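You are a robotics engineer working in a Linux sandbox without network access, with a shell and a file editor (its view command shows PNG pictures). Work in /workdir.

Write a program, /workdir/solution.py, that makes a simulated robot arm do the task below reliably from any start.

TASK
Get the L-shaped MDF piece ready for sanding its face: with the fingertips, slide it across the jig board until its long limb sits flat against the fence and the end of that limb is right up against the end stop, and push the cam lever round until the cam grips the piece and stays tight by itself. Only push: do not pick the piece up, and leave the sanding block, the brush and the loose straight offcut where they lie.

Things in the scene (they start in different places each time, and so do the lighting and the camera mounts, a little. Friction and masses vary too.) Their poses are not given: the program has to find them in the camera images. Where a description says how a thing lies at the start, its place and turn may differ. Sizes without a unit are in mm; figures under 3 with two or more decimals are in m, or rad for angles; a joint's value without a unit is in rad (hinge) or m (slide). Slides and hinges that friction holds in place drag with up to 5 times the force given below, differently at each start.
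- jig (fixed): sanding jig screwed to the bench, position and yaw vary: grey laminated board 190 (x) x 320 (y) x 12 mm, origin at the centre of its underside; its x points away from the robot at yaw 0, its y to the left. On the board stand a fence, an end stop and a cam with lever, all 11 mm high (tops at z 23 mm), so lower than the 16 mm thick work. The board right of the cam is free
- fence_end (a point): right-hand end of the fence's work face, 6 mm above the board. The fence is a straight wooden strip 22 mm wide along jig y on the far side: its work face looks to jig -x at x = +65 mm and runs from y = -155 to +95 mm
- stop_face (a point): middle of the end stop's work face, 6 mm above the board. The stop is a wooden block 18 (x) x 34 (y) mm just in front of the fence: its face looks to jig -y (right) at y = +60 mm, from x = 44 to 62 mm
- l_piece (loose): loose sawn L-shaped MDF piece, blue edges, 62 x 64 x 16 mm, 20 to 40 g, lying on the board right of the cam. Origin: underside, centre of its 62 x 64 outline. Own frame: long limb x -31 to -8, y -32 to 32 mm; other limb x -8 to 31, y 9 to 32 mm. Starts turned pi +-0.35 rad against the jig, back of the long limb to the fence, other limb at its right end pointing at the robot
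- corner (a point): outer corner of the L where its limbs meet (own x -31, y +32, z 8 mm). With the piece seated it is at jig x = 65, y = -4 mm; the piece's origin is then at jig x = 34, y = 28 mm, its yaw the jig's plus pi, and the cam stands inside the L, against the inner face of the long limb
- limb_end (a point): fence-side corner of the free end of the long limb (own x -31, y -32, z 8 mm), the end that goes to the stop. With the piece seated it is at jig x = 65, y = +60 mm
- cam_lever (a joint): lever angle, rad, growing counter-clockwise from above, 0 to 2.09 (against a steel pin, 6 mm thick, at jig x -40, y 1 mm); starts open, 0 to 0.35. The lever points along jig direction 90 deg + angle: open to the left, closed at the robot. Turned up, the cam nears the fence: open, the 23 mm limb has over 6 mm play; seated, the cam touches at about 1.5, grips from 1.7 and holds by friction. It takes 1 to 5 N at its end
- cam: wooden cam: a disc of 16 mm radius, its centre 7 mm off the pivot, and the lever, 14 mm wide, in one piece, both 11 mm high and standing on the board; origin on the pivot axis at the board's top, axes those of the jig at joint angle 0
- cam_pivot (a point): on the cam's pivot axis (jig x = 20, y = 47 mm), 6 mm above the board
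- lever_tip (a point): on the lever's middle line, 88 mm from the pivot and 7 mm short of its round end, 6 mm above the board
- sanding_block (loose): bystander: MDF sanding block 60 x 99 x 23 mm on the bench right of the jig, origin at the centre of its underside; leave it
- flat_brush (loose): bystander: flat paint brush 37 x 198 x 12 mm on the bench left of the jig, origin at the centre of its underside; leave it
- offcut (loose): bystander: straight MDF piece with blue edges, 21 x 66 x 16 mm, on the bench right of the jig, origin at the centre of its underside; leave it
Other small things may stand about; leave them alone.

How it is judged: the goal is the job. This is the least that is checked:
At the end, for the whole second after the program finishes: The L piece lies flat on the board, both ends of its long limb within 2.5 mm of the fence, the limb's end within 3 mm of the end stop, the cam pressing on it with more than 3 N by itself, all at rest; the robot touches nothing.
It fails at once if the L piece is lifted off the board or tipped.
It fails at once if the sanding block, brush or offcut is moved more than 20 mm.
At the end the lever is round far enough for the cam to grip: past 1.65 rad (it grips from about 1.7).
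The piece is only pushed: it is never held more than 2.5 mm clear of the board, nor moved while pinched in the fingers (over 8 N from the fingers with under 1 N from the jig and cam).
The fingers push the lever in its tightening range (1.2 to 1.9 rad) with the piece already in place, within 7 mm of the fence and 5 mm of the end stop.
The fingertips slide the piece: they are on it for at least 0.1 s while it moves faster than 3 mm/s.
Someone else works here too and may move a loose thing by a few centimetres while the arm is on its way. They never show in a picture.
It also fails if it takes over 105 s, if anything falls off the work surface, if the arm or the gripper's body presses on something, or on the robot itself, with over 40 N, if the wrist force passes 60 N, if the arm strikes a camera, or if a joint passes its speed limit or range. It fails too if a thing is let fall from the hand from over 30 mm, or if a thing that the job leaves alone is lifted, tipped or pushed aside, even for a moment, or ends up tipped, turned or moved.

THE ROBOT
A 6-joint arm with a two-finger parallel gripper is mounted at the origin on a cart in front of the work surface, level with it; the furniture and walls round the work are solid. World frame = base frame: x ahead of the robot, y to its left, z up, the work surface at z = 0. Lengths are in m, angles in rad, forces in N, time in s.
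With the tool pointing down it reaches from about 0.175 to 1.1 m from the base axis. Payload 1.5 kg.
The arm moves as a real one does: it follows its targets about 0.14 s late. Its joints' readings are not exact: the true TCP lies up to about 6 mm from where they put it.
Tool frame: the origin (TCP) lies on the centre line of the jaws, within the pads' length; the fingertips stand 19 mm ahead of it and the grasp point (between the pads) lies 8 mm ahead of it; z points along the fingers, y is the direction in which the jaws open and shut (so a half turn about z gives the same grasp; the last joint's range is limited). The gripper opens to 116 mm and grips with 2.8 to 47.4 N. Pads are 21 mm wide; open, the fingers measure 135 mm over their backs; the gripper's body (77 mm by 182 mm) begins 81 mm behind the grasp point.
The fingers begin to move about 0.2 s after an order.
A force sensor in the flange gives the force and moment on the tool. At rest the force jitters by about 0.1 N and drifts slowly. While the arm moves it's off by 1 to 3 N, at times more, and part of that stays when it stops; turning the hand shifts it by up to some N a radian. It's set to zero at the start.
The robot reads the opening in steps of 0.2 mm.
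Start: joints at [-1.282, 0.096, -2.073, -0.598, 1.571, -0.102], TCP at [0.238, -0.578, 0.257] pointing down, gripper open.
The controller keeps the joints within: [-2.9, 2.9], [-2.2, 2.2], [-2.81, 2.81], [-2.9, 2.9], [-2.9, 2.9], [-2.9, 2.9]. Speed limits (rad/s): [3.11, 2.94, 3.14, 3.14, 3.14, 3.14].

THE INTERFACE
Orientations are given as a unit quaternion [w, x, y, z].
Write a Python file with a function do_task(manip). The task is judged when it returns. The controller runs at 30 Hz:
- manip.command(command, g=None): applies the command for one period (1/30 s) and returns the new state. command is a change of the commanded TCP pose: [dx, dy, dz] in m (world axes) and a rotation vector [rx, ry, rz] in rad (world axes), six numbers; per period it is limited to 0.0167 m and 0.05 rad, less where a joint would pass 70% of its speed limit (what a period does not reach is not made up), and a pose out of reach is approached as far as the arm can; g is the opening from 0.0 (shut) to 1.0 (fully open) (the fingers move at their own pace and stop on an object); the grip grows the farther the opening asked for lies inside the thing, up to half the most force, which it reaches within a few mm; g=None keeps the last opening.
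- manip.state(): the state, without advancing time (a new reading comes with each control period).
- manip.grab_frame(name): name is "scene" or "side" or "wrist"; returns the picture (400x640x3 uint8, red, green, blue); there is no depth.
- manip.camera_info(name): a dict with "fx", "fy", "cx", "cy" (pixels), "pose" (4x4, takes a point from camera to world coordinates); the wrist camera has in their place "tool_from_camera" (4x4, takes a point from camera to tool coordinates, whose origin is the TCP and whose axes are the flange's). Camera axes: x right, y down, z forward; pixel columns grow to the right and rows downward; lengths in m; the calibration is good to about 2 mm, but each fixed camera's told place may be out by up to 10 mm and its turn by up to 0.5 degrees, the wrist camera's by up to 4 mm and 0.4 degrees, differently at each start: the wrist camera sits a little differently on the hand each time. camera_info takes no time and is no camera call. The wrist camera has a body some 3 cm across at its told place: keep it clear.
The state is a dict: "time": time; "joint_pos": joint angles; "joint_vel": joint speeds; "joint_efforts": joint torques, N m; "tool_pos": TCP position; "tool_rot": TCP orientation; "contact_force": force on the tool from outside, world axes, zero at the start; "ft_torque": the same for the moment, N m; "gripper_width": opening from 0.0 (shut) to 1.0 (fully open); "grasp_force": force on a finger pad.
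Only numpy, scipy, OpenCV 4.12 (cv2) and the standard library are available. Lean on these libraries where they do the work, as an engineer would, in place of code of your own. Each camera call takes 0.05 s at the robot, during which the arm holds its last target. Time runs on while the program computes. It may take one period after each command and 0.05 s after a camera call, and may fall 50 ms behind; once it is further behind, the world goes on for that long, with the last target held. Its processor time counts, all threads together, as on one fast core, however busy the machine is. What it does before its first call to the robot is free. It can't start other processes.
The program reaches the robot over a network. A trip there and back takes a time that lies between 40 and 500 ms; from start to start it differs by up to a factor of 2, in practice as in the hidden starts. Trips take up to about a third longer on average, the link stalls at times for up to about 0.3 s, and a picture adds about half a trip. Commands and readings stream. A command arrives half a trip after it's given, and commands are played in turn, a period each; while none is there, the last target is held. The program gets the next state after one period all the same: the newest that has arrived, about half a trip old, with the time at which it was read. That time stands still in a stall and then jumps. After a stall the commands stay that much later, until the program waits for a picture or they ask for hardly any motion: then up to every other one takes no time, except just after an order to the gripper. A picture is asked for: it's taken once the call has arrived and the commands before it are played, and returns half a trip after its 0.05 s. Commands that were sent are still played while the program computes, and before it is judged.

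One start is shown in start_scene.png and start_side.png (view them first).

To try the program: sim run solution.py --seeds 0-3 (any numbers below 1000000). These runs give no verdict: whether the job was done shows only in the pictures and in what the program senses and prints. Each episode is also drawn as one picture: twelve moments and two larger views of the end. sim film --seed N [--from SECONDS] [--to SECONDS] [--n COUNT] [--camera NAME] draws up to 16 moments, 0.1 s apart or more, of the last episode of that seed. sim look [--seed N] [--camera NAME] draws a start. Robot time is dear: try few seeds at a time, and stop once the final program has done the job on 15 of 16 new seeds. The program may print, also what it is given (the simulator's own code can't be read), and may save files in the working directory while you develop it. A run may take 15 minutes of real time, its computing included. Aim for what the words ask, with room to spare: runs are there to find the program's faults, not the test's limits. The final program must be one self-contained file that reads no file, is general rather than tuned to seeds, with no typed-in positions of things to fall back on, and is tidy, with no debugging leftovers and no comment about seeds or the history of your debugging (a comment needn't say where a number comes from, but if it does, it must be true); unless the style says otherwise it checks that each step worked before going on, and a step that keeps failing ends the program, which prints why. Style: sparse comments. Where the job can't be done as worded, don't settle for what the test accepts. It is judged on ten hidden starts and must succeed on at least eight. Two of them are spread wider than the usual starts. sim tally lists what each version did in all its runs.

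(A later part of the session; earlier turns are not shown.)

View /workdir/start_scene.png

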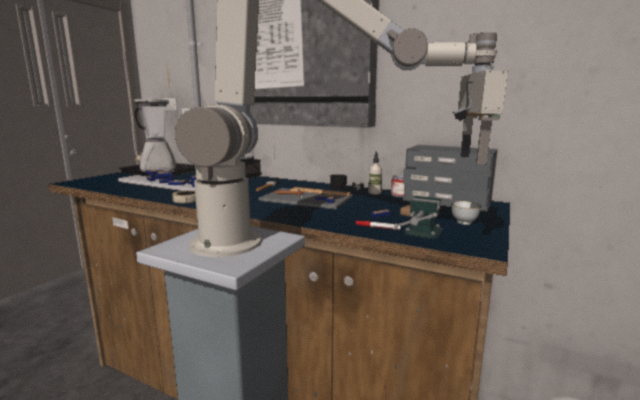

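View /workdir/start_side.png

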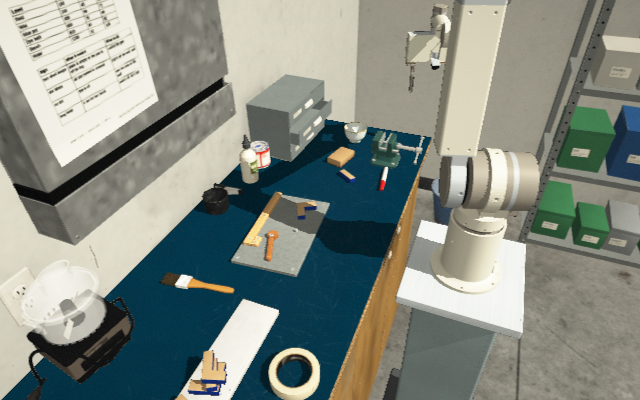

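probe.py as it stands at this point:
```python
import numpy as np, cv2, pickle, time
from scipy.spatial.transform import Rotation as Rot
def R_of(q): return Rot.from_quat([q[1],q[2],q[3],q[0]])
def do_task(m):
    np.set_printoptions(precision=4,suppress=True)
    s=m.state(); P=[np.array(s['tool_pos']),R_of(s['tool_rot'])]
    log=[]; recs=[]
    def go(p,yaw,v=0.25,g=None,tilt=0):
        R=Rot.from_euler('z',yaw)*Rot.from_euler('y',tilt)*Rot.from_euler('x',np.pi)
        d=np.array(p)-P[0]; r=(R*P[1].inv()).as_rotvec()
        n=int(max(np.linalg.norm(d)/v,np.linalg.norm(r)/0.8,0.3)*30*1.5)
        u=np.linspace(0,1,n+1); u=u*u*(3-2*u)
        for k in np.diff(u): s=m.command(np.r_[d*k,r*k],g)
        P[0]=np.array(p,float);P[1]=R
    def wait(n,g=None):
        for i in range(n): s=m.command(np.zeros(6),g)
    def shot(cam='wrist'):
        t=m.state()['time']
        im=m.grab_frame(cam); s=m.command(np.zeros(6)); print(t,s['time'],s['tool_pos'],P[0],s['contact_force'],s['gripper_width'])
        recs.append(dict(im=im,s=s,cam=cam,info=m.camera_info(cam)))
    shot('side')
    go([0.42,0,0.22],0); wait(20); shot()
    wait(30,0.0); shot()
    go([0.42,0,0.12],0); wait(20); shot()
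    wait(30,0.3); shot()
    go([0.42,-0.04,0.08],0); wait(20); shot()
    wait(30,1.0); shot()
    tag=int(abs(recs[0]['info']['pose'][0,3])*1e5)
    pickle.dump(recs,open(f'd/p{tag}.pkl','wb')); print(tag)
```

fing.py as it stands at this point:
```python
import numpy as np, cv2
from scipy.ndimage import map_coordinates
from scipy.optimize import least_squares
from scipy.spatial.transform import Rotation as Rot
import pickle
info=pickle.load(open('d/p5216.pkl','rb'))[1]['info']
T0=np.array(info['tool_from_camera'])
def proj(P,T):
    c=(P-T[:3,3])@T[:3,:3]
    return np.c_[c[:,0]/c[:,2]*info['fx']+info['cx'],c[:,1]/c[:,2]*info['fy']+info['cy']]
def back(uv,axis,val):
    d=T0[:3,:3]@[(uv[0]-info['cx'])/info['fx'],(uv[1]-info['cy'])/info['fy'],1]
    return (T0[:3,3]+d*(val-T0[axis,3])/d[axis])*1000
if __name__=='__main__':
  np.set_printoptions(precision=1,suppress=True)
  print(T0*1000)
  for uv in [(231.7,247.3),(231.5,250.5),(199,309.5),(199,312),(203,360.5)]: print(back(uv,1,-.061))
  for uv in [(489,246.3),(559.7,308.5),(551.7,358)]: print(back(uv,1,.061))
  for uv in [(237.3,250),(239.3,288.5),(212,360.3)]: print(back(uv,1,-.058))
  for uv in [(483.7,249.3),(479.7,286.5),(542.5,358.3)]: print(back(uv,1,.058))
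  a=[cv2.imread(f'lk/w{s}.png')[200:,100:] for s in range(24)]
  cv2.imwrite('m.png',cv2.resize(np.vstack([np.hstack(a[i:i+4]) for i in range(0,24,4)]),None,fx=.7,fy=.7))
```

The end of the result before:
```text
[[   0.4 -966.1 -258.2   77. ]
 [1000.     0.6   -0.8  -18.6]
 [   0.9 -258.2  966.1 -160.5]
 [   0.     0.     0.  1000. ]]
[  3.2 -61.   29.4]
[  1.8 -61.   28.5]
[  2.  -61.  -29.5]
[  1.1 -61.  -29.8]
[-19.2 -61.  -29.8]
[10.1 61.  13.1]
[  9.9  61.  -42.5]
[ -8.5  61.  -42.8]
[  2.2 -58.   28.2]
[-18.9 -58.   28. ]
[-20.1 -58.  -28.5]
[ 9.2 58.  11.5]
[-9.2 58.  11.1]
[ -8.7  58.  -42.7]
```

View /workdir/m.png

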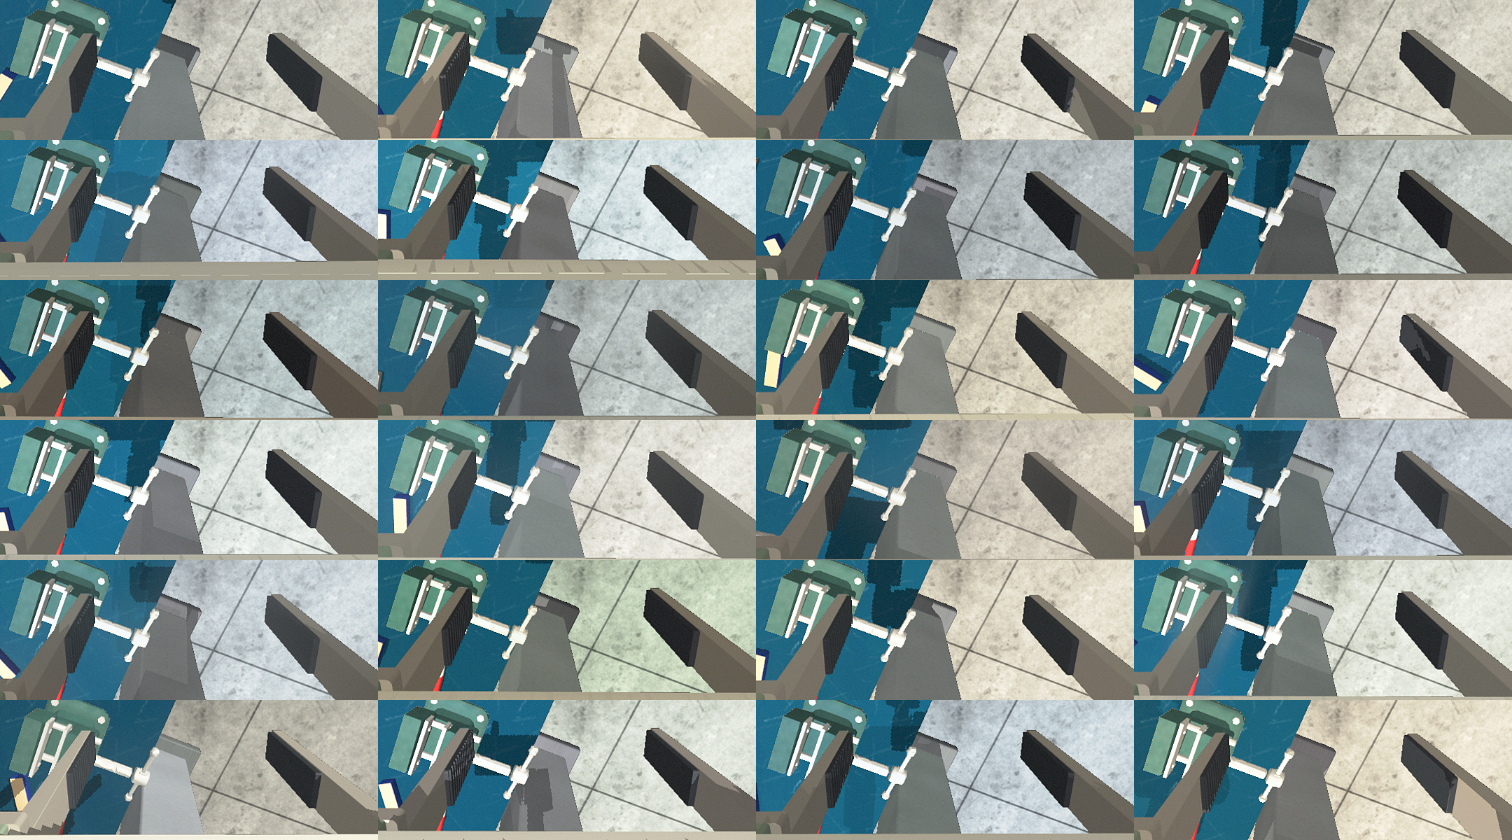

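```bash
cd /workdir; cat > vis.py <<'E'
"""Slide the L piece against the jig's fence and end stop, then close the cam on it.

Jig, piece and finger geometry is in mm; the robot's poses are in m.
"""
import cv2
import numpy as np
from scipy.ndimage import gaussian_filter1d, map_coordinates
from scipy.optimize import least_squares
from scipy.spatial.transform import Rotation

MM = 1e-3

BOARD_Z, FENCE_Z, PIECE_Z = 12.0, 23.0, 28.0
FENCE_X, STOP_Y = 65.0, 60.0
PIVOT = np.array([20.0, 47.0])
PIN = np.array([-40.0, 1.0])
CAM_RADIUS, CAM_THROW, CAM_PHASE = 16.0, 7.0, -2.0
LEVER_LENGTH, LEVER_HALF = 95.0, 7.0
L_SHAPE = np.array([[-31, -32], [-8, -32], [-8, 9], [31, 9], [31, 32], [-31, 32]], float)

TIP_Z = 19.0
PAD_X, PAD_Y, PAD_ROOT = 10.5, 61.0, -38.0


class Failure(Exception):
    pass


# ---------------------------------------------------------------- geometry

def unit(angle):
    return np.array([np.cos(angle), np.sin(angle)])


def wrap(angle):
    return (angle + np.pi) % (2 * np.pi) - np.pi


def rect(x0, x1, y0, y1):
    return np.array([[x0, y0], [x1, y0], [x1, y1], [x0, y1]], float)


def turn(points, angle):
    c, s = unit(angle)
    return np.asarray(points, float) @ np.array([[c, s], [-s, c]])


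def place(points, pose):
    return turn(points, pose[2]) + pose[:2]


def at_height(points, z):
    return np.c_[points, np.broadcast_to(z, len(points))]


def transform(T, points):
    return points @ T[:3, :3].T + T[:3, 3]


def nudge(p):
    """4x4 pose from a shift in mm and a rotation vector in mrad."""
    T = np.eye(4)
    T[:3, 3] = p[:3]
    T[:3, :3] = Rotation.from_rotvec(np.asarray(p[3:6]) * 1e-3).as_matrix()
    return T


def in_mm(T):
    T = np.array(T, float)
    T[:3, 3] /= MM
    return T


def along(a, b, step, margin):
    """Evenly spaced points on the line from a to b, and its direction at each."""
    a, b = np.asarray(a, float), np.asarray(b, float)
    length = np.linalg.norm(b - a)
    d = (b - a) / length
    s = np.linspace(margin, length - margin, max(2, int(length / step)))
    return a + s[:, None] * d, np.tile(d, (len(s), 1))


def outline(polygon, step, margin=2.0):
    sides = [along(a, b, step, margin) for a, b in zip(polygon, np.roll(polygon, -1, 0))]
    return tuple(np.vstack(part) for part in zip(*sides))


BOARD = rect(-95, 95, -160, 160)
FENCE = rect(FENCE_X, 87, -155, 95)
STOP = rect(44, 62, STOP_Y, 94)


def lever_shape(angle):
    return place(rect(0, LEVER_LENGTH, -LEVER_HALF, LEVER_HALF), [*PIVOT, angle + np.pi / 2])


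def disc_shape(centre, radius):
    return centre + radius * unit(np.linspace(0, 2 * np.pi, 24, endpoint=False)).T


def cam_shape(angle):
    return disc_shape(PIVOT + CAM_THROW * unit(angle + CAM_PHASE), CAM_RADIUS)


# ---------------------------------------------------------------- vision

class View:
    """A picture with its pinhole model; pose takes camera points to the working frame (mm)."""

    def __init__(self, image, info, pose):
        self.rgb = image.astype(np.float32)
        self.warm = self.rgb[..., 0] - self.rgb[..., 2]
        self.K = np.array([[info["fx"], 0, info["cx"]], [0, info["fy"], info["cy"]], [0, 0, 1]])
        self.pose = pose
        self.clear = np.ones(image.shape[:2], np.uint8)

    def project(self, points):
        h = transform(np.linalg.inv(self.pose), points) @ self.K.T
        return h[:, :2] / h[:, 2:]

    def hide(self, points):
        hull = cv2.convexHull(np.round(self.project(points)).astype(np.int32))
        cv2.fillConvexPoly(self.clear, hull, 0)

    def top_down(self, layer, frame, z, origin, size, step):
        """The layer resampled on the plane z of frame; rows run along y, columns along x."""
        grid = np.array([[step, 0, origin[0]], [0, step, origin[1]], [0, 0, z], [0, 0, 1]])
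        H = self.K @ (np.linalg.inv(self.pose) @ frame @ grid)[:3]
        shape = tuple(int(s / step) + 1 for s in size)
        return cv2.warpPerspective(layer, H, shape, flags=cv2.INTER_LINEAR | cv2.WARP_INVERSE_MAP)


def sample(layer, uv):
    return map_coordinates(layer, [uv[..., 1], uv[..., 0]], order=1, cval=0.0, output=np.float32)


def edge_normals(view, points, tangents):
    uv = view.project(points)
    t = view.project(points + tangents) - uv
    t /= np.linalg.norm(t, axis=1, keepdims=True)
    return uv, np.c_[-t[:, 1], t[:, 0]]


def find_edges(view, layer, points, tangents, reach, contrast):
    """The steepest outward drop of the layer near each outline point."""
    uv, normal = edge_normals(view, points, tangents)
    s = np.arange(-reach - 1.5, reach + 1.51, 0.5)
    rays = uv[:, None] + s[None, :, None] * normal[:, None]
    side = normal[:, None, ::-1] * [1, -1]
    profile = sum(sample(layer, rays + k * side) for k in (-1, 0, 1)) / 3
    drop = -2 * gaussian_filter1d(profile, 1.3, axis=1, order=1, mode="nearest")
    i = 3 + drop[:, 3:-3].argmax(1)
    before, peak, after = (drop[np.arange(len(i)), i + k] for k in (-1, 0, 1))
    shift = s[i] + np.clip(0.25 * (after - before) / np.maximum(2 * peak - before - after, 1e-6), -0.5, 0.5)
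    visible = sample(view.clear, rays).min(1) > 0.99
    return uv + shift[:, None] * normal, normal, visible & (peak > contrast), visible


def fit_outline(view, layer, model, sigma, reaches, contrast=6.0):
    """Fit the offsets p of model(p) -> (points, tangents) to edges; sigma is their prior spread.

    Returns p, the share of the visible outline that lies on an edge, and the share that is visible.
    """
    sigma = np.asarray(sigma, float)
    p = np.zeros(len(sigma))
    for reach in reaches:
        found, normal, good, visible = find_edges(view, layer, *model(p), reach, contrast)

        def misses(q):
            return np.sum((view.project(model(q)[0]) - found) * normal, axis=1)

        def residuals(q):
            scale = max(reach / 4, 0.5)
            r = misses(q)[good] / scale
            return np.r_[scale * np.sign(r) * np.sqrt(np.log1p(r * r)), q / sigma]

        p = least_squares(residuals, p, x_scale=sigma, max_nfev=8, ftol=1e-4).x
    agree = good & (np.abs(misses(p)) < 1.2)
    return p, agree.sum() / max(visible.sum(), 1), visible.mean()


def silhouette(polygon, low, high, eye, step):
    """Outline of an upright prism: its foot where the side faces the eye, elsewhere its top."""
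    points, tangents = outline(polygon, step)
    facing = np.sum((eye[:2] - points) * tangents[:, ::-1] * [1, -1], axis=1) > 0
    return at_height(points, np.where(facing, low, high)), at_height(tangents, 0)


def calibrate_wrist(image, info):
    """Tool-from-camera pose (mm), corrected by the borders of the pads on the open fingers."""
    told = in_mm(info["tool_from_camera"])
    view = View(image, info, told)
    dark = -40 * np.log(view.rgb.mean(2) + 10)
    lines = []
    for side in (-1, 1):
        corners = np.array([[PAD_X, side * PAD_Y, TIP_Z], [PAD_X, side * PAD_Y, PAD_ROOT],
                            [-PAD_X, side * PAD_Y, PAD_ROOT]])[::-side]
        lines += [along(corners[0], corners[1], 1.0, 3.0), along(corners[1], corners[2], 1.0, 3.0)]
    points, tangents = (np.vstack(part) for part in zip(*lines))

    def model(p):
        T = nudge(p)
        return transform(T, points), tangents @ T[:3, :3].T

    p, agree, _ = fit_outline(view, dark, model, [3, 3, 3, 5, 5, 5], (14, 8, 4, 2), contrast=2.5)
    if agree < 0.6 or np.abs(p[:3]).max() > 9:
        raise Failure("cannot find the finger pads in the wrist picture")
    return np.linalg.inv(nudge(p)) @ told, p, agree


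def best_match(layer, shapes, angles, step, radius):
    """Best score and (column, row, angle) of a template painted from (polygon, weight) pairs."""
    half = int(radius / step)
    padded = cv2.copyMakeBorder(layer, half, half, half, half, cv2.BORDER_CONSTANT, value=0)
    best = (-np.inf, None)
    for angle in angles:
        template = np.zeros((2 * half + 1, 2 * half + 1), np.float32)
        for polygon, weight in shapes:
            corners = np.round((turn(polygon, angle) / step + half) * 16).astype(np.int32)
            cv2.fillPoly(template, [corners], weight, shift=4)
        for sign in (1, -1):
            part = template * sign > 0
            template[part] /= 2 * abs(template[part].sum())
        _, score, _, where = cv2.minMaxLoc(cv2.matchTemplate(padded, template, cv2.TM_CCORR))
        if score > best[0]:
            best = (score, np.array([where[0] * step, where[1] * step, angle]))
    return best


def search_jig(view, origin, size, step):
    """Rough world-from-jig pose: a board-sized patch that stands out from the blue bench."""
    redness = view.warm / (view.rgb[..., 0] + view.rgb[..., 2] + 10)
    layer = np.clip((redness + 0.28) / 0.12, -1, 1) * view.clear
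    plan = view.top_down(layer, np.eye(4), BOARD_Z, origin, size, step)
    shapes = [(rect(-120, 120, -185, 185), -1), (BOARD, 1)]
    score, (x, y, yaw) = best_match(plan, shapes, np.arange(-0.8, 0.81, 0.04), step, 225)
    if score < 0.55:
        raise Failure("cannot find the jig board")
    return nudge([x + origin[0], y + origin[1], 0, 0, 0, yaw * 1e3]), score


def fit_jig(view, jig, sigma, reaches):
    eye = transform(np.linalg.inv(jig), view.pose[:3, 3])
    parts = [silhouette(BOARD, 0, BOARD_Z, eye, 6), silhouette(FENCE, BOARD_Z, FENCE_Z, eye, 4),
             silhouette(STOP, BOARD_Z, FENCE_Z, eye, 2)]
    points, tangents = (np.vstack(part) for part in zip(*parts))

    def model(p):
        T = jig @ nudge(p)
        return transform(T, points), tangents @ T[:3, :3].T

    p, agree, _ = fit_outline(view, view.warm, model, sigma, reaches)
    return jig @ nudge(p), agree, p


def wood_layer(view, jig):
    """0 on the grey board and 1 on wood, in light or shadow."""
    x, y = np.meshgrid(np.arange(-90, 60, 6), np.arange(-155, 155, 6))
    uv = view.project(transform(jig, at_height(np.c_[x.ravel(), y.ravel()], BOARD_Z)))
    redness = view.warm / (view.rgb[..., 0] + view.rgb[..., 2] + 10)
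    board = np.median(sample(redness, uv)[sample(view.clear, uv) > 0.99])
    return np.clip((redness - board - 0.02) / 0.08, 0, 1) * view.clear


def find_lever(view, jig, wood):
    def model(angle):
        sides = [along([25, -LEVER_HALF], [85, -LEVER_HALF], 2, 0), along([85, LEVER_HALF], [25, LEVER_HALF], 2, 0)]
        points, tangents = (turn(np.vstack(part), angle + np.pi / 2) for part in zip(*sides))
        return (transform(jig, at_height(points + PIVOT, (BOARD_Z + FENCE_Z) / 2)),
                at_height(tangents, 0) @ jig[:3, :3].T)

    def cover(angle):
        band = np.vstack([along([25, y], [90, y], 3, 0)[0] for y in (-6, -3, 0, 3, 6)])
        band = place(band, [*PIVOT, angle + np.pi / 2])
        return sample(wood, view.project(transform(jig, at_height(band, FENCE_Z - 3)))).mean()

    rough = max(np.arange(-0.1, 2.2, 0.03), key=cover)
    p, agree, _ = fit_outline(view, view.warm, lambda p: model(rough + p[0]), [0.2], (8, 5))
    return rough + p[0], cover(rough), agree


def find_piece(view, jig, wood, lever):
    origin, step = np.array([-110.0, -180.0]), 1.5
    plan = view.top_down(wood - 0.3 * view.clear.astype(np.float32), jig, PIECE_Z, origin, (220, 300), step)
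    for shape in (FENCE, STOP, cam_shape(lever), lever_shape(lever)):
        cv2.fillPoly(plan, [np.round((shape - origin) / step).astype(np.int32)], 0)
    rim = L_SHAPE + 7 * np.array([[-1, -1], [1, -1], [1, -1], [1, -1], [1, 1], [-1, 1]])
    score, rough = best_match(plan, [(rim, -1), (L_SHAPE, 1)], np.pi + np.arange(-1.2, 1.21, 0.08), step, 56)
    rough[:2] += origin
    points, tangents = outline(L_SHAPE, 1.5)

    def model(p):
        pose = rough + p
        return (transform(jig, at_height(place(points, pose), PIECE_Z)),
                at_height(turn(tangents, pose[2]), 0) @ jig[:3, :3].T)

    p, agree, seen = fit_outline(view, view.warm, model, [10, 10, 0.3], (8, 4, 2))
    return rough + p, score, agree, seen
E
cat > t1.py <<'E'
from vis import *
import pickle,time
np.set_printoptions(precision=2,suppress=True,linewidth=150)
info=pickle.load(open('d/p5216.pkl','rb'))[1]['info']
ps=[]
for s in range(24):
    im=cv2.imread(f'lk/w{s}.png')[:,:,::-1]
    try:
        T,p,a=calibrate_wrist(im,info); print(s,p,round(a,2),T[:3,3]-in_mm(info['tool_from_camera'])[:3,3]); ps.append(p)
    except Failure as e: print(s,e)
print(np.mean(ps,0),np.std(ps,0))
for t in (5216,6985,7604):
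    r=pickle.load(open(f'd/p{t}.pkl','rb'))
    v=View(r[0]['im'],r[0]['info'],in_mm(r[0]['info']['pose']))
    t0=time.time(); J,sc=search_jig(v,(250,-400),(550,800),4); print('side',J[:3,3],np.arctan2(J[1,0],J[0,0]),sc,time.time()-t0)
    for k in (1,6): print(calibrate_wrist(r[k]['im'],info)[1:])
    C=calibrate_wrist(r[1]['im'],info)[0]
    for k in range(1,7):
        s=r[k]['s']; W=np.eye(4); W[:3,3]=s['tool_pos']*1e3; W[:3,:3]=Rotation.from_quat(np.roll(s['tool_rot'],-1)).as_matrix()
        v=View(r[k]['im'],info,W@C); t0=time.time()
        J,a,p=fit_jig(v,J,[10,10,5,6,6,50] if k==1 else [2,2,2,3,3,3],(20,10,5,2) if k==1 else (6,3,2)); t1=time.time()
        w=wood_layer(v,J); L=find_lever(v,J,w); P=find_piece(v,J,w,L[0])
        print(k,J[:3,3],Rotation.from_matrix(J[:3,:3]).as_rotvec()*1e3,round(a,2),np.array(L),P[0],np.array(P[1:]),round(t1-t0,2),round(time.time()-t1,2))
E
python3 t1.py
```

```text
0 [-3.21  2.68 -1.06  4.75 -0.63 -2.15] 1.0 [ 3.15 -3.26  1.11]
1 [-2.49 -1.21 -0.66  1.62 -0.38 -2.1 ] 1.0 [2.47 1.12 0.66]
2 [-4.02  2.06  0.54 -1.52  0.86  1.35] 0.96 [ 4.13 -1.92 -0.5 ]
3 [-0.88  1.58 -1.67  2.82 -0.9  -0.74] 1.0 [ 0.76 -1.97  1.66]
4 [-0.12  1.54  3.05  1.61 -0.8  -3.83] 1.0 [ 0.06 -1.51 -3.08]
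5 [  1.28   1.55   4.88   0.84  -0.19 -18.52] 0.97 [-0.96 -0.29 -4.88]
6 [-1.09  2.89  2.01  1.65 -1.17  2.77] 0.8 [ 0.84 -3.37 -2.06]
7 [-1.2   0.46 -1.07 -0.07 -2.39 -3.97] 1.0 [ 0.89 -0.14  0.88]
8 [-2.07  0.16 -1.   -1.77 -0.24  2.2 ] 1.0 [ 1.99 -0.05  0.94]
9 [-0.87  3.14 -1.13 -0.27  3.29 -0.91] 1.0 [ 1.41 -3.02  1.38]
10 [-3.3  -1.08  2.01  2.81  0.62 -1.96] 1.0 [ 3.43  0.78 -1.91]
11 [-4.18  2.74  1.14 -2.69 -0.64  0.03] 1.0 [ 4.07 -2.31 -1.24]
12 [ 0.15  1.11 -2.53  2.76 -0.66  0.95] 1.0 [-0.27 -1.62  2.54]
13 [-1.07  3.59 -1.88 -1.74  2.49  0.34] 1.0 [ 1.45 -3.34  2.03]
14 [ 1.1   4.44  2.41  5.81 -3.51 -3.18] 0.77 [-1.6  -5.15 -2.54]
15 [ 2.99 -0.06  0.76  4.07 -6.53 -6.34] 0.84 [-3.93 -0.13 -1.17]
16 [ 0.64  2.95  0.88  2.96 -4.94 -2.9 ] 0.76 [-1.38 -3.2  -1.19]
17 [ 1.22  0.86 -2.73 -1.46  0.24  3.07] 1.0 [-1.24 -0.87  2.72]
18 [-3.45  2.07 -2.76  0.83  0.24  2.61] 1.0 [ 3.43 -2.41  2.8 ]
19 [-1.94 -0.63 -0.03  0.85  3.19  4.5 ] 1.0 [2.37 0.13 0.29]
20 [-0.7   1.66 -1.58  2.72 -3.3  -6.5 ] 1.0 [ 0.31 -1.59  1.38]
21 [ 0.43  1.69 -1.17 -1.87  1.11 -1.01] 0.97 [-0.23 -1.32  1.22]
22 [-2.27  2.06  1.29 -0.09  2.16 -3.67] 1.0 [ 2.69 -1.76 -1.12]
23 [-2.12  1.93 -3.41 -0.9  -1.97  1.7 ] 1.0 [ 1.77 -1.92  3.24]
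[-1.13  1.59 -0.15  0.99 -0.59 -1.59] [1.82 1.41 2.03 2.25 2.33 4.55]
side [510. 116.   0.] -0.15999999999999948 0.9109724760055542 0.07655215263366699
(array([-3.2 ,  2.68, -1.06,  4.71, -0.64, -1.98]), np.float64(1.0))
(array([-3.28,  2.7 , -0.91,  4.39, -1.05, -2.02]), np.float64(1.0))
1 [524.94  93.47   4.03] [  -6.19   -2.81 -190.45] 1.0 [0.18 0.99 1.  ] [-32.09 -92.73   3.56] [0.46 1.   1.  ] 0.04 0.09
2 [524.97  93.11   4.07] [  -7.05   -3.46 -191.31] 1.0 [0.18 0.99 1.  ] [-32.03 -92.8    3.56] [0.46 1.   1.  ] 0.03 0.09
3 [525.2   93.59   3.87] [  -6.45   -4.18 -191.45] 1.0 [0.2  0.42 1.  ] [-32.51 -93.2    3.56] [0.45 0.91 1.  ] 0.02 0.09
4 [525.34  93.6    3.81] [  -5.9    -4.88 -191.58] 1.0 [0.2 0.4 1. ] [-32.39 -93.13   3.56] [0.46 0.93 1.  ] 0.02 0.09
5 [525.39  92.91   3.88] [  -5.53   -5.19 -191.89] 0.97 [2.18 0.01 0.  ] [-32.99 -93.26   3.56] [0.45 0.75 1.  ] 0.02 0.09
6 [525.44  92.91   3.85] [  -5.1    -5.46 -191.9 ] 1.0 [2.18 0.   0.  ] [-32.75 -93.08   3.56] [0.45 0.76 1.  ] 0.02 0.09
side [442.  96.   0.] 0.1600000000000008 0.9042391777038574 0.0504002571105957
(array([-2.6 , -1.2 , -0.62,  1.18, -0.76, -2.38]), np.float64(1.0))
(array([-2.65, -1.19, -0.52,  0.81, -0.24, -2.69]), np.float64(1.0))
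1 [453.03  92.16   2.79] [ -3.6   -4.22 181.02] 0.98 [0.19 1.   1.  ] [-35.39 -58.92   2.75] [0.46 1.   1.  ] 0.04 0.07
2 [453.12  91.8    2.85] [ -4.13  -4.4  180.15] 1.0 [0.19 1.   1.  ] [-35.39 -58.96   2.75] [0.46 1.   1.  ] 0.02 0.08
3 [452.94  92.13   2.25] [ -4.75  -4.82 180.8 ] 0.71 [0.19 0.99 1.  ] [-35.45 -59.06   2.74] [0.44 0.95 1.  ] 0.04 0.08
4 [453.22  92.1    2.43] [ -5.09  -5.15 181.14] 0.71 [0.19 0.99 1.  ] [-35.54 -59.06   2.75] [0.44 0.95 1.  ] 0.03 0.08
5 [452.76  91.53   1.57] [ -4.86  -4.19 180.35] 0.93 [-0.1  0.   0. ] [-35.46 -58.78   2.75] [0.46 1.   1.  ] 0.03 0.08
6 [453.1   91.61   1.97] [ -5.35  -3.29 180.49] 0.95 [-0.1  0.   0. ] [-35.54 -58.77   2.75] [0.46 1.   1.  ] 0.02 0.08
side [566. -20.   0.] -0.15999999999999948 0.876777708530426 0.04869413375854492
(array([-4.01,  2.1 ,  0.42, -1.6 ,  0.53,  2.16]), np.float64(1.0))
(array([-4.08,  2.11,  0.52, -1.19,  0.45,  1.89]), np.float64(1.0))
1 [570.44  -7.17  -6.32] [   0.35   -0.41 -162.75] 0.57 [0.52 0.   0.04] [ -17.44 -117.45    2.92] [0.41 0.66 1.  ] 0.04 0.09
2 [570.52  -7.03  -6.4 ] [   0.33   -0.42 -163.42] 0.56 [0.44 0.   0.  ] [ -17.44 -118.13    2.92] [0.41 0.66 1.  ] 0.03 0.08
3 [570.1   -7.22  -7.14] [   0.29   -0.53 -163.5 ] 0.61 [-0.1  0.   0. ] [ -17.18 -118.53    2.87] [0.35 0.58 0.71] 0.02 0.09
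4 [570.34  -7.27  -7.15] [   0.29   -0.54 -163.56] 0.6 [-0.1  0.   0. ] [ -17.1  -118.66    2.87] [0.35 0.57 0.7 ] 0.02 0.08
5 [569.74  -6.99  -7.18] [   0.26   -0.56 -164.07] 0.7 [-0.1  0.   0. ] [ -16.53 -118.13    2.86] [0.27 0.51 0.57] 0.03 0.09
6 [569.91  -7.06  -7.18] [   0.27   -0.57 -163.88] 0.7 [-0.1  0.   0. ] [ -16.3  -118.26    2.86] [0.27 0.47 0.56] 0.03 0.09
```

```bash
cd /workdir; cat > t2.py <<'E'
from vis import *
import pickle,time
info=pickle.load(open('d/p5216.pkl','rb'))[1]['info']
out=[]
for s in (5,6,14,15,16,21):
    im=cv2.imread(f'lk/w{s}.png')
    T,p,a=calibrate_wrist(im[:,:,::-1],info)
    v=View(im,info,T); big=cv2.resize(im,None,fx=4,fy=4,interpolation=cv2.INTER_CUBIC)
    for side in (-1,1):
        for P in ([[PAD_X,side*61,19],[PAD_X,side*61,-38],[-PAD_X,side*61,-38],[-PAD_X,side*58,-38],[-PAD_X,side*58,19],[PAD_X,side*58,19],[PAD_X,side*61,19]],):
            for a,b in zip(P,P[1:]):
              for u in v.project(along(a,b,3,0)[0]): cv2.circle(big,tuple(np.round((u+.5)*4-.5).astype(int)),1,(0,0,255),-1)
    out.append(np.hstack([big[920:1480,720:1000],big[920:1480,1860:2280]]))
cv2.imwrite('m.png',np.vstack([np.hstack(out[i:i+2]) for i in (0,2,4)]))
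E
python3 t2.py
```

View /workdir/m.png

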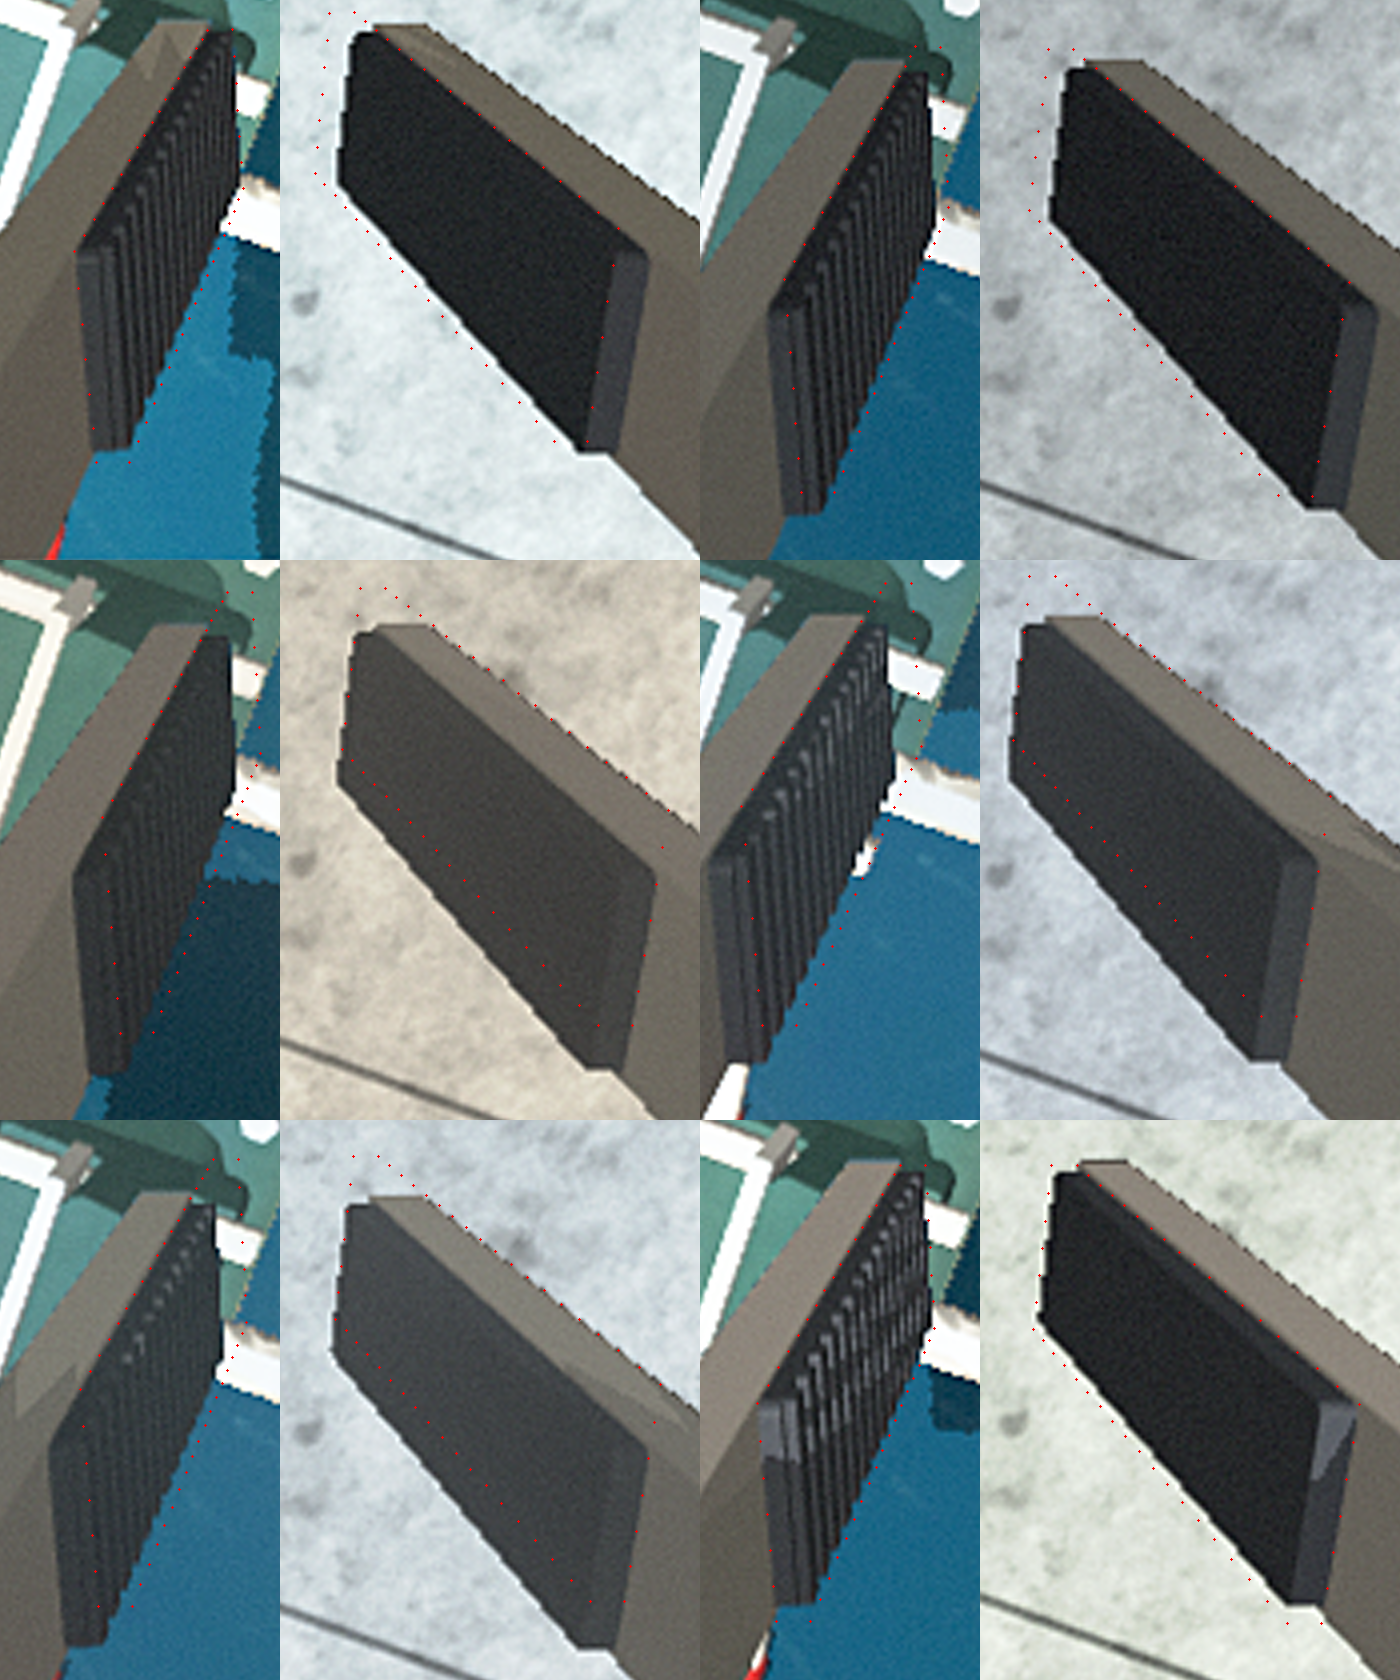

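```bash
cd /workdir; python3 - <<'E'
import re
s=open('vis.py').read()
a=s.index('def calibrate_wrist'); b=s.index('def best_match')
s=s[:a]+'''def pad_outline():
    """Borders of the dark pads of the open fingers as the wrist camera sees them (tool frame)."""
    lines = []
    for side in (-1, 1):
        root, face = side * PAD_ROOT_Y, side * PAD_FACE_Y
        for a, b in (([FINGER_X, root, PAD_TIP], [FINGER_X, root, PAD_END]),
                     ([PAD_X, root, PAD_END], [-PAD_X, root, PAD_END]),
                     ([-PAD_X, face, PAD_END], [-PAD_X, face, PAD_TIP]),
                     ([-PAD_X, face, PAD_TIP], [PAD_X, face, PAD_TIP])):
            a, b = (a, b)[::-side]
            lines.append(along(a, b, np.linalg.norm(np.subtract(a, b)) / 20.5, 2.0))
    return tuple(np.vstack(part) for part in zip(*lines))


def calibrate_wrist(image, info):
    """Tool-from-camera pose (mm), corrected by where the finger pads show in the picture."""
    told = in_mm(info["tool_from_camera"])
    view = View(image, info, told)
    dark = -20 * np.log(view.rgb.mean(2) + 20) - 0.5 * np.clip(view.warm, -15, 30)
    points, tangents = pad_outline()

    normal = edge_normals(view, points, tangents)[1]
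    span = np.arange(-7.0, 7.1, 1.0)
    shifts = np.stack(np.meshgrid(span, span, span), -1).reshape(-1, 1, 3)
    uv = view.project((points + shifts).reshape(-1, 3)).reshape(len(shifts), -1, 2)
    smooth = cv2.GaussianBlur(dark, (0, 0), 0.8)
    drop = sample(smooth, uv - 1.5 * normal) - sample(smooth, uv + 1.5 * normal)
    rough = np.r_[shifts[np.tanh(drop / 12).sum(1).argmax(), 0], 0, 0, 0]

    def model(p):
        T = nudge(rough + p)
        return transform(T, points), tangents @ T[:3, :3].T

    p, agree, _ = fit_outline(view, dark, model, [3, 3, 3, 3, 3, 3], (3, 2, 2), contrast=1.5)
    if agree < 0.6:
        raise Failure("cannot find the finger pads in the wrist picture")
    global DBG
    found, normal, good, _ = find_edges(view, dark, *model(p), 3, 1.5)
    DBG = np.median(np.sum((found - view.project(model(p)[0])) * normal, 1).reshape(8, -1), 1)
    return np.linalg.inv(nudge(rough + p)) @ told, rough + p, agree


'''+s[b:]
s=s.replace("PAD_X, PAD_Y, PAD_ROOT = 10.5, 61.0, -38.0","FINGER_X, PAD_X = 10.5, 9.7\nPAD_FACE_Y, PAD_ROOT_Y = 58.0, 61.0\nPAD_TIP, PAD_END = 18.0, -38.0")
open('vis.py','w').write(s)
E
cat > t3.py <<'E'
import vis
from vis import *
import pickle,time,sys
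np.set_printoptions(precision=2,suppress=True,linewidth=170)
info=pickle.load(open('d/p5216.pkl','rb'))[1]['info']
ims=[cv2.imread(f'lk/w{s}.png')[:,:,::-1] for s in range(24)]
def run(pr=False):
  ps=[];ds=[]
  for s in range(24):
    t=time.time();T,p,a=calibrate_wrist(ims[s],info); ps.append(p); ds.append(vis.DBG)
    if pr: print(s,p,round(a,2),vis.DBG,round(time.time()-t,2))
  print(np.mean(ps,0),np.std(ps,0),np.median(ds,0))
  return np.median(ds,0),np.mean(ps,0)
run(True)
E
python3 t3.py
```

```text
0 [-3.12  2.66 -1.09  4.76  0.03 -2.35] 0.88 [-0.11 -0.04 -2.   -0.44 -0.12  0.01 -1.2   0.07] 1.31
1 [-2.41 -1.22 -0.7   2.22  0.07 -2.4 ] 0.92 [-0.13  0.   -0.32 -0.06 -0.13 -0.01 -0.94  0.05] 0.57
2 [-3.93  2.09  0.38 -1.49  0.27  1.14] 0.88 [-0.04 -0.06 -1.27 -0.16 -0.27 -0.06 -1.08 -0.2 ] 0.15
3 [-0.81  1.56 -1.7   2.62 -0.1  -1.36] 0.88 [-0.06 -0.05 -0.06 -0.2  -0.14 -0.   -1.2   0.01] 0.14
4 [-0.03  1.53  3.03  2.26 -0.   -3.43] 0.98 [-0.14  0.04 -0.04 -0.1  -0.09 -0.05 -1.01  0.01] 0.13
5 [ 1.81  2.46  1.57 -0.18  0.48  1.1 ] 0.95 [-0.03 -0.07 -0.47 -0.12 -0.27 -0.02 -1.11 -0.15] 0.21
6 [-1.11  2.69 -2.97  2.01 -0.09 -1.97] 0.87 [-0.12  0.01 -0.49 -0.15 -0.1  -0.04 -1.29 -0.02] 0.22
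7 [-1.05  0.47 -1.1  -0.21 -0.52 -2.7 ] 0.91 [-0.23  0.05 -0.39 -0.11 -0.07 -0.1  -1.32 -0.17] 0.16
8 [-1.99  0.16 -1.05 -2.34  0.08  1.1 ] 0.97 [-0.03 -0.02 -0.23  0.01 -0.31 -0.07 -1.   -0.28] 0.14
9 [-0.81  3.13 -1.16  0.38  0.91 -1.5 ] 0.98 [-0.07  0.   -0.24 -0.17 -0.2  -0.06 -0.95 -0.09] 0.12
10 [-3.23 -1.09  1.99  2.76  0.29 -2.1 ] 0.87 [-0.09 -0.01 -0.44 -0.2  -0.11  0.   -1.16  0.03] 0.22
11 [-4.11  2.76  1.12 -2.78 -0.11 -0.4 ] 0.87 [-0.02  0.02 -1.19  0.   -0.2  -0.07 -1.17 -0.25] 0.14
12 [ 0.22  1.1  -2.56  2.42  0.14  0.17] 0.9 [-0.02 -0.09 -0.45 -0.36 -0.18 -0.02 -1.28 -0.06] 0.13
13 [-0.99  3.58 -1.94 -0.89  0.64 -0.41] 0.89 [-0.04 -0.02 -0.61 -0.12 -0.2  -0.08 -1.09 -0.28] 0.14
14 [-2.61  2.36 -0.66  3.37  0.58 -1.02] 0.9 [-0.04 -0.05 -1.72 -0.27 -0.23  0.02 -0.91  0.12] 0.15
15 [-0.4  -2.21 -2.61  2.01 -0.53 -0.42] 0.97 [-0.13 -0.08 -0.56 -0.11 -0.25  0.01 -0.89  0.03] 0.19
16 [-3.01  0.85 -2.31  0.    0.17  0.16] 0.99 [-0.04 -0.07 -0.2  -0.12 -0.32 -0.03 -0.73 -0.09] 0.23
17 [ 1.31  0.88 -2.75 -1.97  0.37  1.59] 0.96 [ 0.02 -0.03 -0.77  0.05 -0.34 -0.03 -0.98 -0.15] 0.22
18 [-3.4   2.07 -2.81  0.35  0.32  1.04] 0.92 [ 0.   -0.08 -0.46 -0.08 -0.26  0.02 -1.15 -0.04] 0.15
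19 [-1.81 -0.62 -0.04  0.27  0.46  1.08] 0.92 [ 0.03 -0.07 -0.48 -0.12 -0.67 -0.02 -0.74 -0.12] 0.14
20 [-0.71  1.65 -1.58  2.14 -0.16 -3.68] 0.88 [-0.16  0.1  -2.54 -0.   -0.23 -0.01 -0.58  0.08] 0.15
21 [ 0.46  1.72 -1.2  -2.26  0.41 -1.51] 0.94 [-0.02  0.04 -0.13  0.02 -0.16 -0.11 -1.03 -0.24] 0.21
22 [-2.17  2.06  1.24  0.09  0.8  -2.74] 0.86 [-0.18  0.02 -1.73 -0.23 -0.07 -0.11 -1.21 -0.19] 0.18
23 [-2.05  1.92 -3.44 -0.74 -0.28  0.3 ] 0.84 [ 0.02 -0.06 -2.58 -0.14 -0.22 -0.04 -1.17 -0.14] 0.18
[-1.5   1.36 -0.93  0.62  0.18 -0.84] [1.56 1.44 1.69 1.98 0.37 1.57] [-0.04 -0.03 -0.48 -0.12 -0.2  -0.03 -1.08 -0.09]
```

```bash
cd /workdir; python3 - <<'E'
s=open('vis.py').read()
s=s.replace("PAD_FACE_Y, PAD_ROOT_Y = 58.0, 61.0","PAD_FACE_Y, PAD_ROOT_Y = 58.2, 61.0").replace("10.5, 9.7","10.5, 9.5")
open('vis.py','w').write(s)
E
cat > arm.py <<'E'


# ---------------------------------------------------------------- arm

RATE = 30.0
DOWN = Rotation.from_euler("x", np.pi)


def tool_pose(state):
    T = np.eye(4)
    T[:3, :3] = Rotation.from_quat(np.roll(state["tool_rot"], -1)).as_matrix()
    T[:3, 3] = np.asarray(state["tool_pos"]) / MM
    return T


class Arm:
    """Moves the fingertips, pointing down, to poses (x, y, z in mm, yaw) in the world."""

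    def __init__(self, manip):
        self.manip = manip
        self.state = manip.state()
        start = tool_pose(self.state)
        self.pose = np.r_[start[:3, 3] - [0, 0, TIP_Z], np.arctan2(start[1, 0], start[0, 0])]
        self.lean = (Rotation.from_euler("z", self.pose[3]) * DOWN * Rotation.from_matrix(start[:3, :3]).inv()).as_rotvec()
        self.opening = None

    def step(self, pose):
        d = pose - self.pose
        self.state = self.manip.command(np.r_[d[:3] * MM, self.lean + [0, 0, d[3]]], self.opening)
        self.pose, self.lean = np.array(pose), np.zeros(3)

    def wait(self, seconds):
        for _ in range(int(round(seconds * RATE))):
            self.step(self.pose)

    def move(self, pose, speed=200.0):
        start, d = self.pose, np.asarray(pose) - self.pose
        distance = np.linalg.norm(d[:3])
        seconds = max(1.5 * distance / speed, 1.5 * abs(d[3]) / 1.0, np.sqrt(6 * distance / 700), 0.2)
        u = np.linspace(0, 1, int(seconds * RATE) + 2)[1:]
        for share in u * u * (3 - 2 * u):
            self.step(start + share * d)
E
cat > pr.py <<'E'
import pickle
def do_task(m):
    np.set_printoptions(precision=2,suppress=True,linewidth=170)
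    arm=Arm(m); info=m.camera_info('wrist')
    C,p,a=calibrate_wrist(m.grab_frame('wrist'),info); print('cal',p,a)
    si=m.camera_info('side')
    J,sc=search_jig(View(m.grab_frame('side'),si,in_mm(si['pose'])),(200,-450),(650,900),4)
    recs=[]
    def W(x,y,z,yaw=0): return np.r_[transform(J,np.array([x,y,z])),np.arctan2(J[1,0],J[0,0])+yaw]
    def look(first=False):
        nonlocal J
        arm.wait(.4); im=m.grab_frame('wrist'); arm.wait(1/30); T=tool_pose(arm.state)
        v=View(im,info,T@C)
        v.hide(transform(T,np.array([[x,y*w,z] for x in (-13,13) for y in (-1,1) for w,z in ((12,21),(24,-75))])))
        if first:
            J,sc=search_jig(v,J[:2,3]-230,(460,460),3); print('search',J[:3,3],sc)
        J,a,p=fit_jig(v,J,[10,10,6,8,8,50] if first else [2,2,2,3,3,3],(12,6,3,2) if first else (6,3,2))
        w=wood_layer(v,J); L=find_lever(v,J,w); P=find_piece(v,J,w,L[0])
        print('%.1f'%arm.state['time'],'err',T[:3,3]-[0,0,19]-arm.pose[:3],'J',J[:3,3],Rotation.from_matrix(J[:3,:3]).as_rotvec()*1e3,round(a,2),np.array(L),P[0],np.array(P[1:]))
        recs.append(dict(im=im,T=T,C=C,J=J))
    arm.opening=0.0
    arm.move(W(-40,0,190),350); look(True)
    arm.move(W(-20,0,100)); look()
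    arm.move(W(-20,0,100,1.2)); look()
    arm.move(W(-20,0,100,-1.2)); look()
    arm.move(W(35,0,42)); look()
    def creep(d,n,lim):
        f0=np.array(arm.state['contact_force']); out=[]
        for i in range(n):
            arm.step(arm.pose+d); f=np.array(arm.state['contact_force'])-f0
            Ji=np.linalg.inv(J)
            out.append(np.r_[transform(Ji,arm.pose[:3]),transform(Ji,tool_pose(arm.state)[:3,3]-[0,0,19]),f@J[:3,:3]])
            if np.linalg.norm(f)>lim: break
        for o in out[::-4][:9][::-1]: print(o)
        arm.wait(.7); print('rest',transform(Ji,tool_pose(arm.state)[:3,3]-[0,0,19]),(np.array(arm.state['contact_force'])-f0)@J[:3,:3])
    arm.move(W(40,0,18)); arm.wait(.6); creep(np.array([0,0,-.1,0]),120,8)
    arm.move(W(49,0,16)); look(); creep(np.r_[J[:3,0]*.1,0],120,8)
    arm.move(W(40,0,16));arm.move(W(40,0,60))
    pickle.dump(recs,open('d/q%d.pkl'%int(abs(si['pose'][0][3])*1e5),'wb'))
E
cat vis.py arm.py pr.py > probe.py; sim run probe.py --seeds 2-4
```

```text
seed 2: stopped at 19.79 s: the force at the wrist passed 60 N (19.79 s, 0.4 s of it while the program computed)
  peaks (forces smoothed over 0.04 s; joint_speed as a share of its limit): {'wrist_N': 62.21, 'joint_speed': 0.32}
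  printed:
    cal [-3.93  2.11  0.48 -1.23  0.35  0.63] 0.925
    search [563. -48.   0.] 0.905636191368103
    4.2 err [-0.05 -0.82  0.82] J [565.36 -46.04   3.63] [  -4.88   -6.16 -164.63] 0.99 [0.1  0.99 1.  ] [-20.22 -73.65   2.91] [0.47 1.   1.  ]
    5.8 err [ 0.35 -0.35  1.09] J [564.52 -45.93   2.83] [  -5.2    -7.25 -164.74] 0.98 [0.11 1.   1.  ] [-20.24 -73.75   2.92] [0.46 1.   1.  ]
    8.4 err [ 0.15 -0.52  1.07] J [564.55 -44.83   3.08] [  -4.65   -6.56 -164.98] 0.88 [0.09 0.9  1.  ] [  53.91 -133.11    3.14] [0.09 0.46 0.8 ]
    12.8 err [ 0.11 -0.72  0.42] J [564.37 -45.2    2.93] [  -5.01   -5.26 -163.27] 0.86 [0.1  0.98 1.  ] [-20.39 -74.06   2.92] [0.46 0.92 1.  ]
    15.3 err [-0.29 -0.43  0.66] J [564.84 -45.27   2.72] [  -6.12   -5.09 -163.4 ] 0.93 [0.13 1.   0.55] [-20.31 -74.06   2.92] [0.31 0.89 0.72]
    [39.98  0.02 14.5  39.97 -0.47 16.04  0.1   0.25 -0.53]
    [39.98  0.02 14.1  40.21 -0.45 15.77  0.04  0.08 -0.83]
    [39.98  0.02 13.7  40.66 -0.47 15.65 -0.01  0.51 -0.53]
    [39.97  0.03 13.3  40.6  -0.42 15.21 -0.17 -0.03 -0.57]
    [39.97  0.03 12.9  40.52  0.01 14.79  0.22  0.15 -0.39]
    [39.97  0.03 12.5  40.48  0.02 14.37  0.07  0.13 -0.09]
    [39.97  0.03 12.1  40.44  0.02 13.95  0.    0.2   0.09]
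    [39.96  0.04 11.7  40.39  0.03 13.52 -0.17  0.25 -0.1 ]
    [39.96  0.04 11.3  40.39  0.03 13.19 -4.72  0.26  6.91]
    rest [40.42  0.03 13.13] [-16.17   0.54  20.09]
seed 3: stopped at 19.39 s: the force at the wrist passed 60 N (19.39 s, 0.34 s of it while the program computed)
  peaks (forces smoothed over 0.04 s; joint_speed as a share of its limit): {'wrist_N': 64.25, 'joint_speed': 0.32}
  printed:
    cal [-0.83  1.58 -1.62  2.91 -0.13 -2.24] 0.96875
    search [538. -38.   0.] 0.8912837505340576
    3.9 err [-0.12 -0.84  0.79] J [540.22 -38.11   3.5 ] [-4.81 -6.31 31.85] 1.0 [0.26 1.   0.93] [ -14.97 -106.96    2.9 ] [0.46 1.   1.  ]
    5.6 err [ 0.37 -0.51  1.11] J [539.62 -37.83   2.79] [-3.84 -6.53 31.76] 0.96 [0.26 1.   1.  ] [ -15.21 -107.09    2.91] [0.46 0.93 1.  ]
    8.1 err [ 0.23 -0.17  0.77] J [539.15 -37.38   2.7 ] [-5.27 -4.65 32.06] 0.94 [0.25 0.98 1.  ] [  53.86 -129.16    3.16] [0.1  0.47 0.78]
    12.4 err [-0.33 -0.27  0.26] J [539.87 -38.03   2.82] [-4.24 -3.58 32.19] 0.99 [0.26 1.   1.  ] [ -15.18 -107.51    2.91] [0.39 1.   0.78]
    14.9 err [-0.15 -0.43  0.75] J [539.94 -37.41   2.72] [-5.14 -3.68 32.19] 0.91 [0.26 1.   0.5 ] [ -14.91 -107.42    2.9 ] [0.42 0.91 1.  ]
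    [39.99  0.02 14.4  39.88 -0.28 15.91 -0.22  0.68 -0.37]
    [39.99  0.02 14.   40.48 -0.41 15.81 -0.08  0.4  -0.4 ]
    [39.98  0.02 13.6  40.56 -0.43 15.46 -0.32  0.37 -0.33]
    [39.98  0.02 13.2  40.52 -0.42 15.05 -0.52  0.51 -0.24]
    [39.98  0.03 12.8  40.46 -0.4  14.62 -0.21  0.52 -0.23]
    [39.98  0.03 12.4  40.42 -0.39 14.17 -0.23  0.72  0.08]
    [39.98  0.03 12.   40.39 -0.38 13.78 -0.05  0.65 -0.04]
    [39.98  0.03 11.6  40.33 -0.37 13.32 -0.51  0.21 -0.08]
    [39.98  0.04 11.2  40.35 -0.37 13.09 -6.66  1.5   9.44]
    rest [40.37 -0.37 13.05] [-17.19   3.24  22.96]
seed 4: stopped at 19.81 s: the force at the wrist passed 60 N (19.81 s, 0.2 s of it while the program computed)
  peaks (forces smoothed over 0.04 s; joint_speed as a share of its limit): {'wrist_N': 61.16, 'joint_speed': 0.32}
  printed:
    cal [-0.08  1.54  3.11  2.39 -0.13 -4.16] 0.9875
    search [570.   4.   0.] 0.7935956120491028
    4.3 err [ 0.08 -0.82  0.79] J [569.94   4.8    3.4 ] [  -3.89   -4.61 -167.8 ] 0.96 [0.31 0.97 1.  ] [-17.09 -88.39   2.78] [0.46 1.   1.  ]
    6.0 err [ 0.17 -0.4   0.91] J [569.51   4.6    3.06] [  -3.32   -6.41 -167.53] 0.97 [0.31 0.98 1.  ] [-17.31 -88.22   2.78] [0.46 0.92 1.  ]
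    8.5 err [ 0.82 -0.56  1.28] J [569.19   5.43   2.96] [  -3.72   -4.48 -167.08] 0.93 [0.3  0.97 1.  ] [  54.18 -119.43    3.14] [0.09 0.4  0.78]
    12.8 err [ 1.11 -1.17  1.51] J [569.31   5.84   2.68] [  -2.85   -3.98 -166.15] 0.77 [0.3  0.98 1.  ] [-17.35 -88.91   2.78] [0.45 1.   1.  ]
    15.3 err [-0.32 -0.35  0.61] J [569.62   4.71   2.91] [  -4.51   -2.5  -168.37] 0.84 [0.34 1.   0.65] [-17.05 -88.53   2.78] [0.35 0.74 1.  ]
    [39.99  0.02 14.4  39.98 -0.47 15.92  0.37  0.31  0.05]
    [39.99  0.02 14.   40.41 -0.45 15.75  0.29  0.33 -0.05]
    [39.99  0.02 13.6  40.67 -0.42 15.51  0.27  0.12  0.14]
    [39.99  0.02 13.2  40.62 -0.43 15.06  0.56  0.45 -0.02]
    [39.99  0.02 12.8  40.57 -0.44 14.63  0.66  0.34  0.1 ]
    [39.98  0.02 12.4  40.52 -0.42 14.2   0.54  0.01  0.02]
    [39.98  0.03 12.   40.48 -0.43 13.79  0.51 -0.13  0.08]
    [39.98  0.03 11.6  40.45 -0.43 13.37  0.4  -0.39 -0.11]
    [39.98  0.03 11.2  40.45 -0.43 13.11 -6.16 -0.53  8.86]
    rest [40.47 -0.43 13.07] [-15.97  -1.42  20.56]
seed 2 drawn, picture: /workdir/pics/film_8_2.png
seed 3 drawn, picture: /workdir/pics/film_8_3.png
seed 4 drawn, picture: /workdir/pics/film_8_4.png
3 run
```

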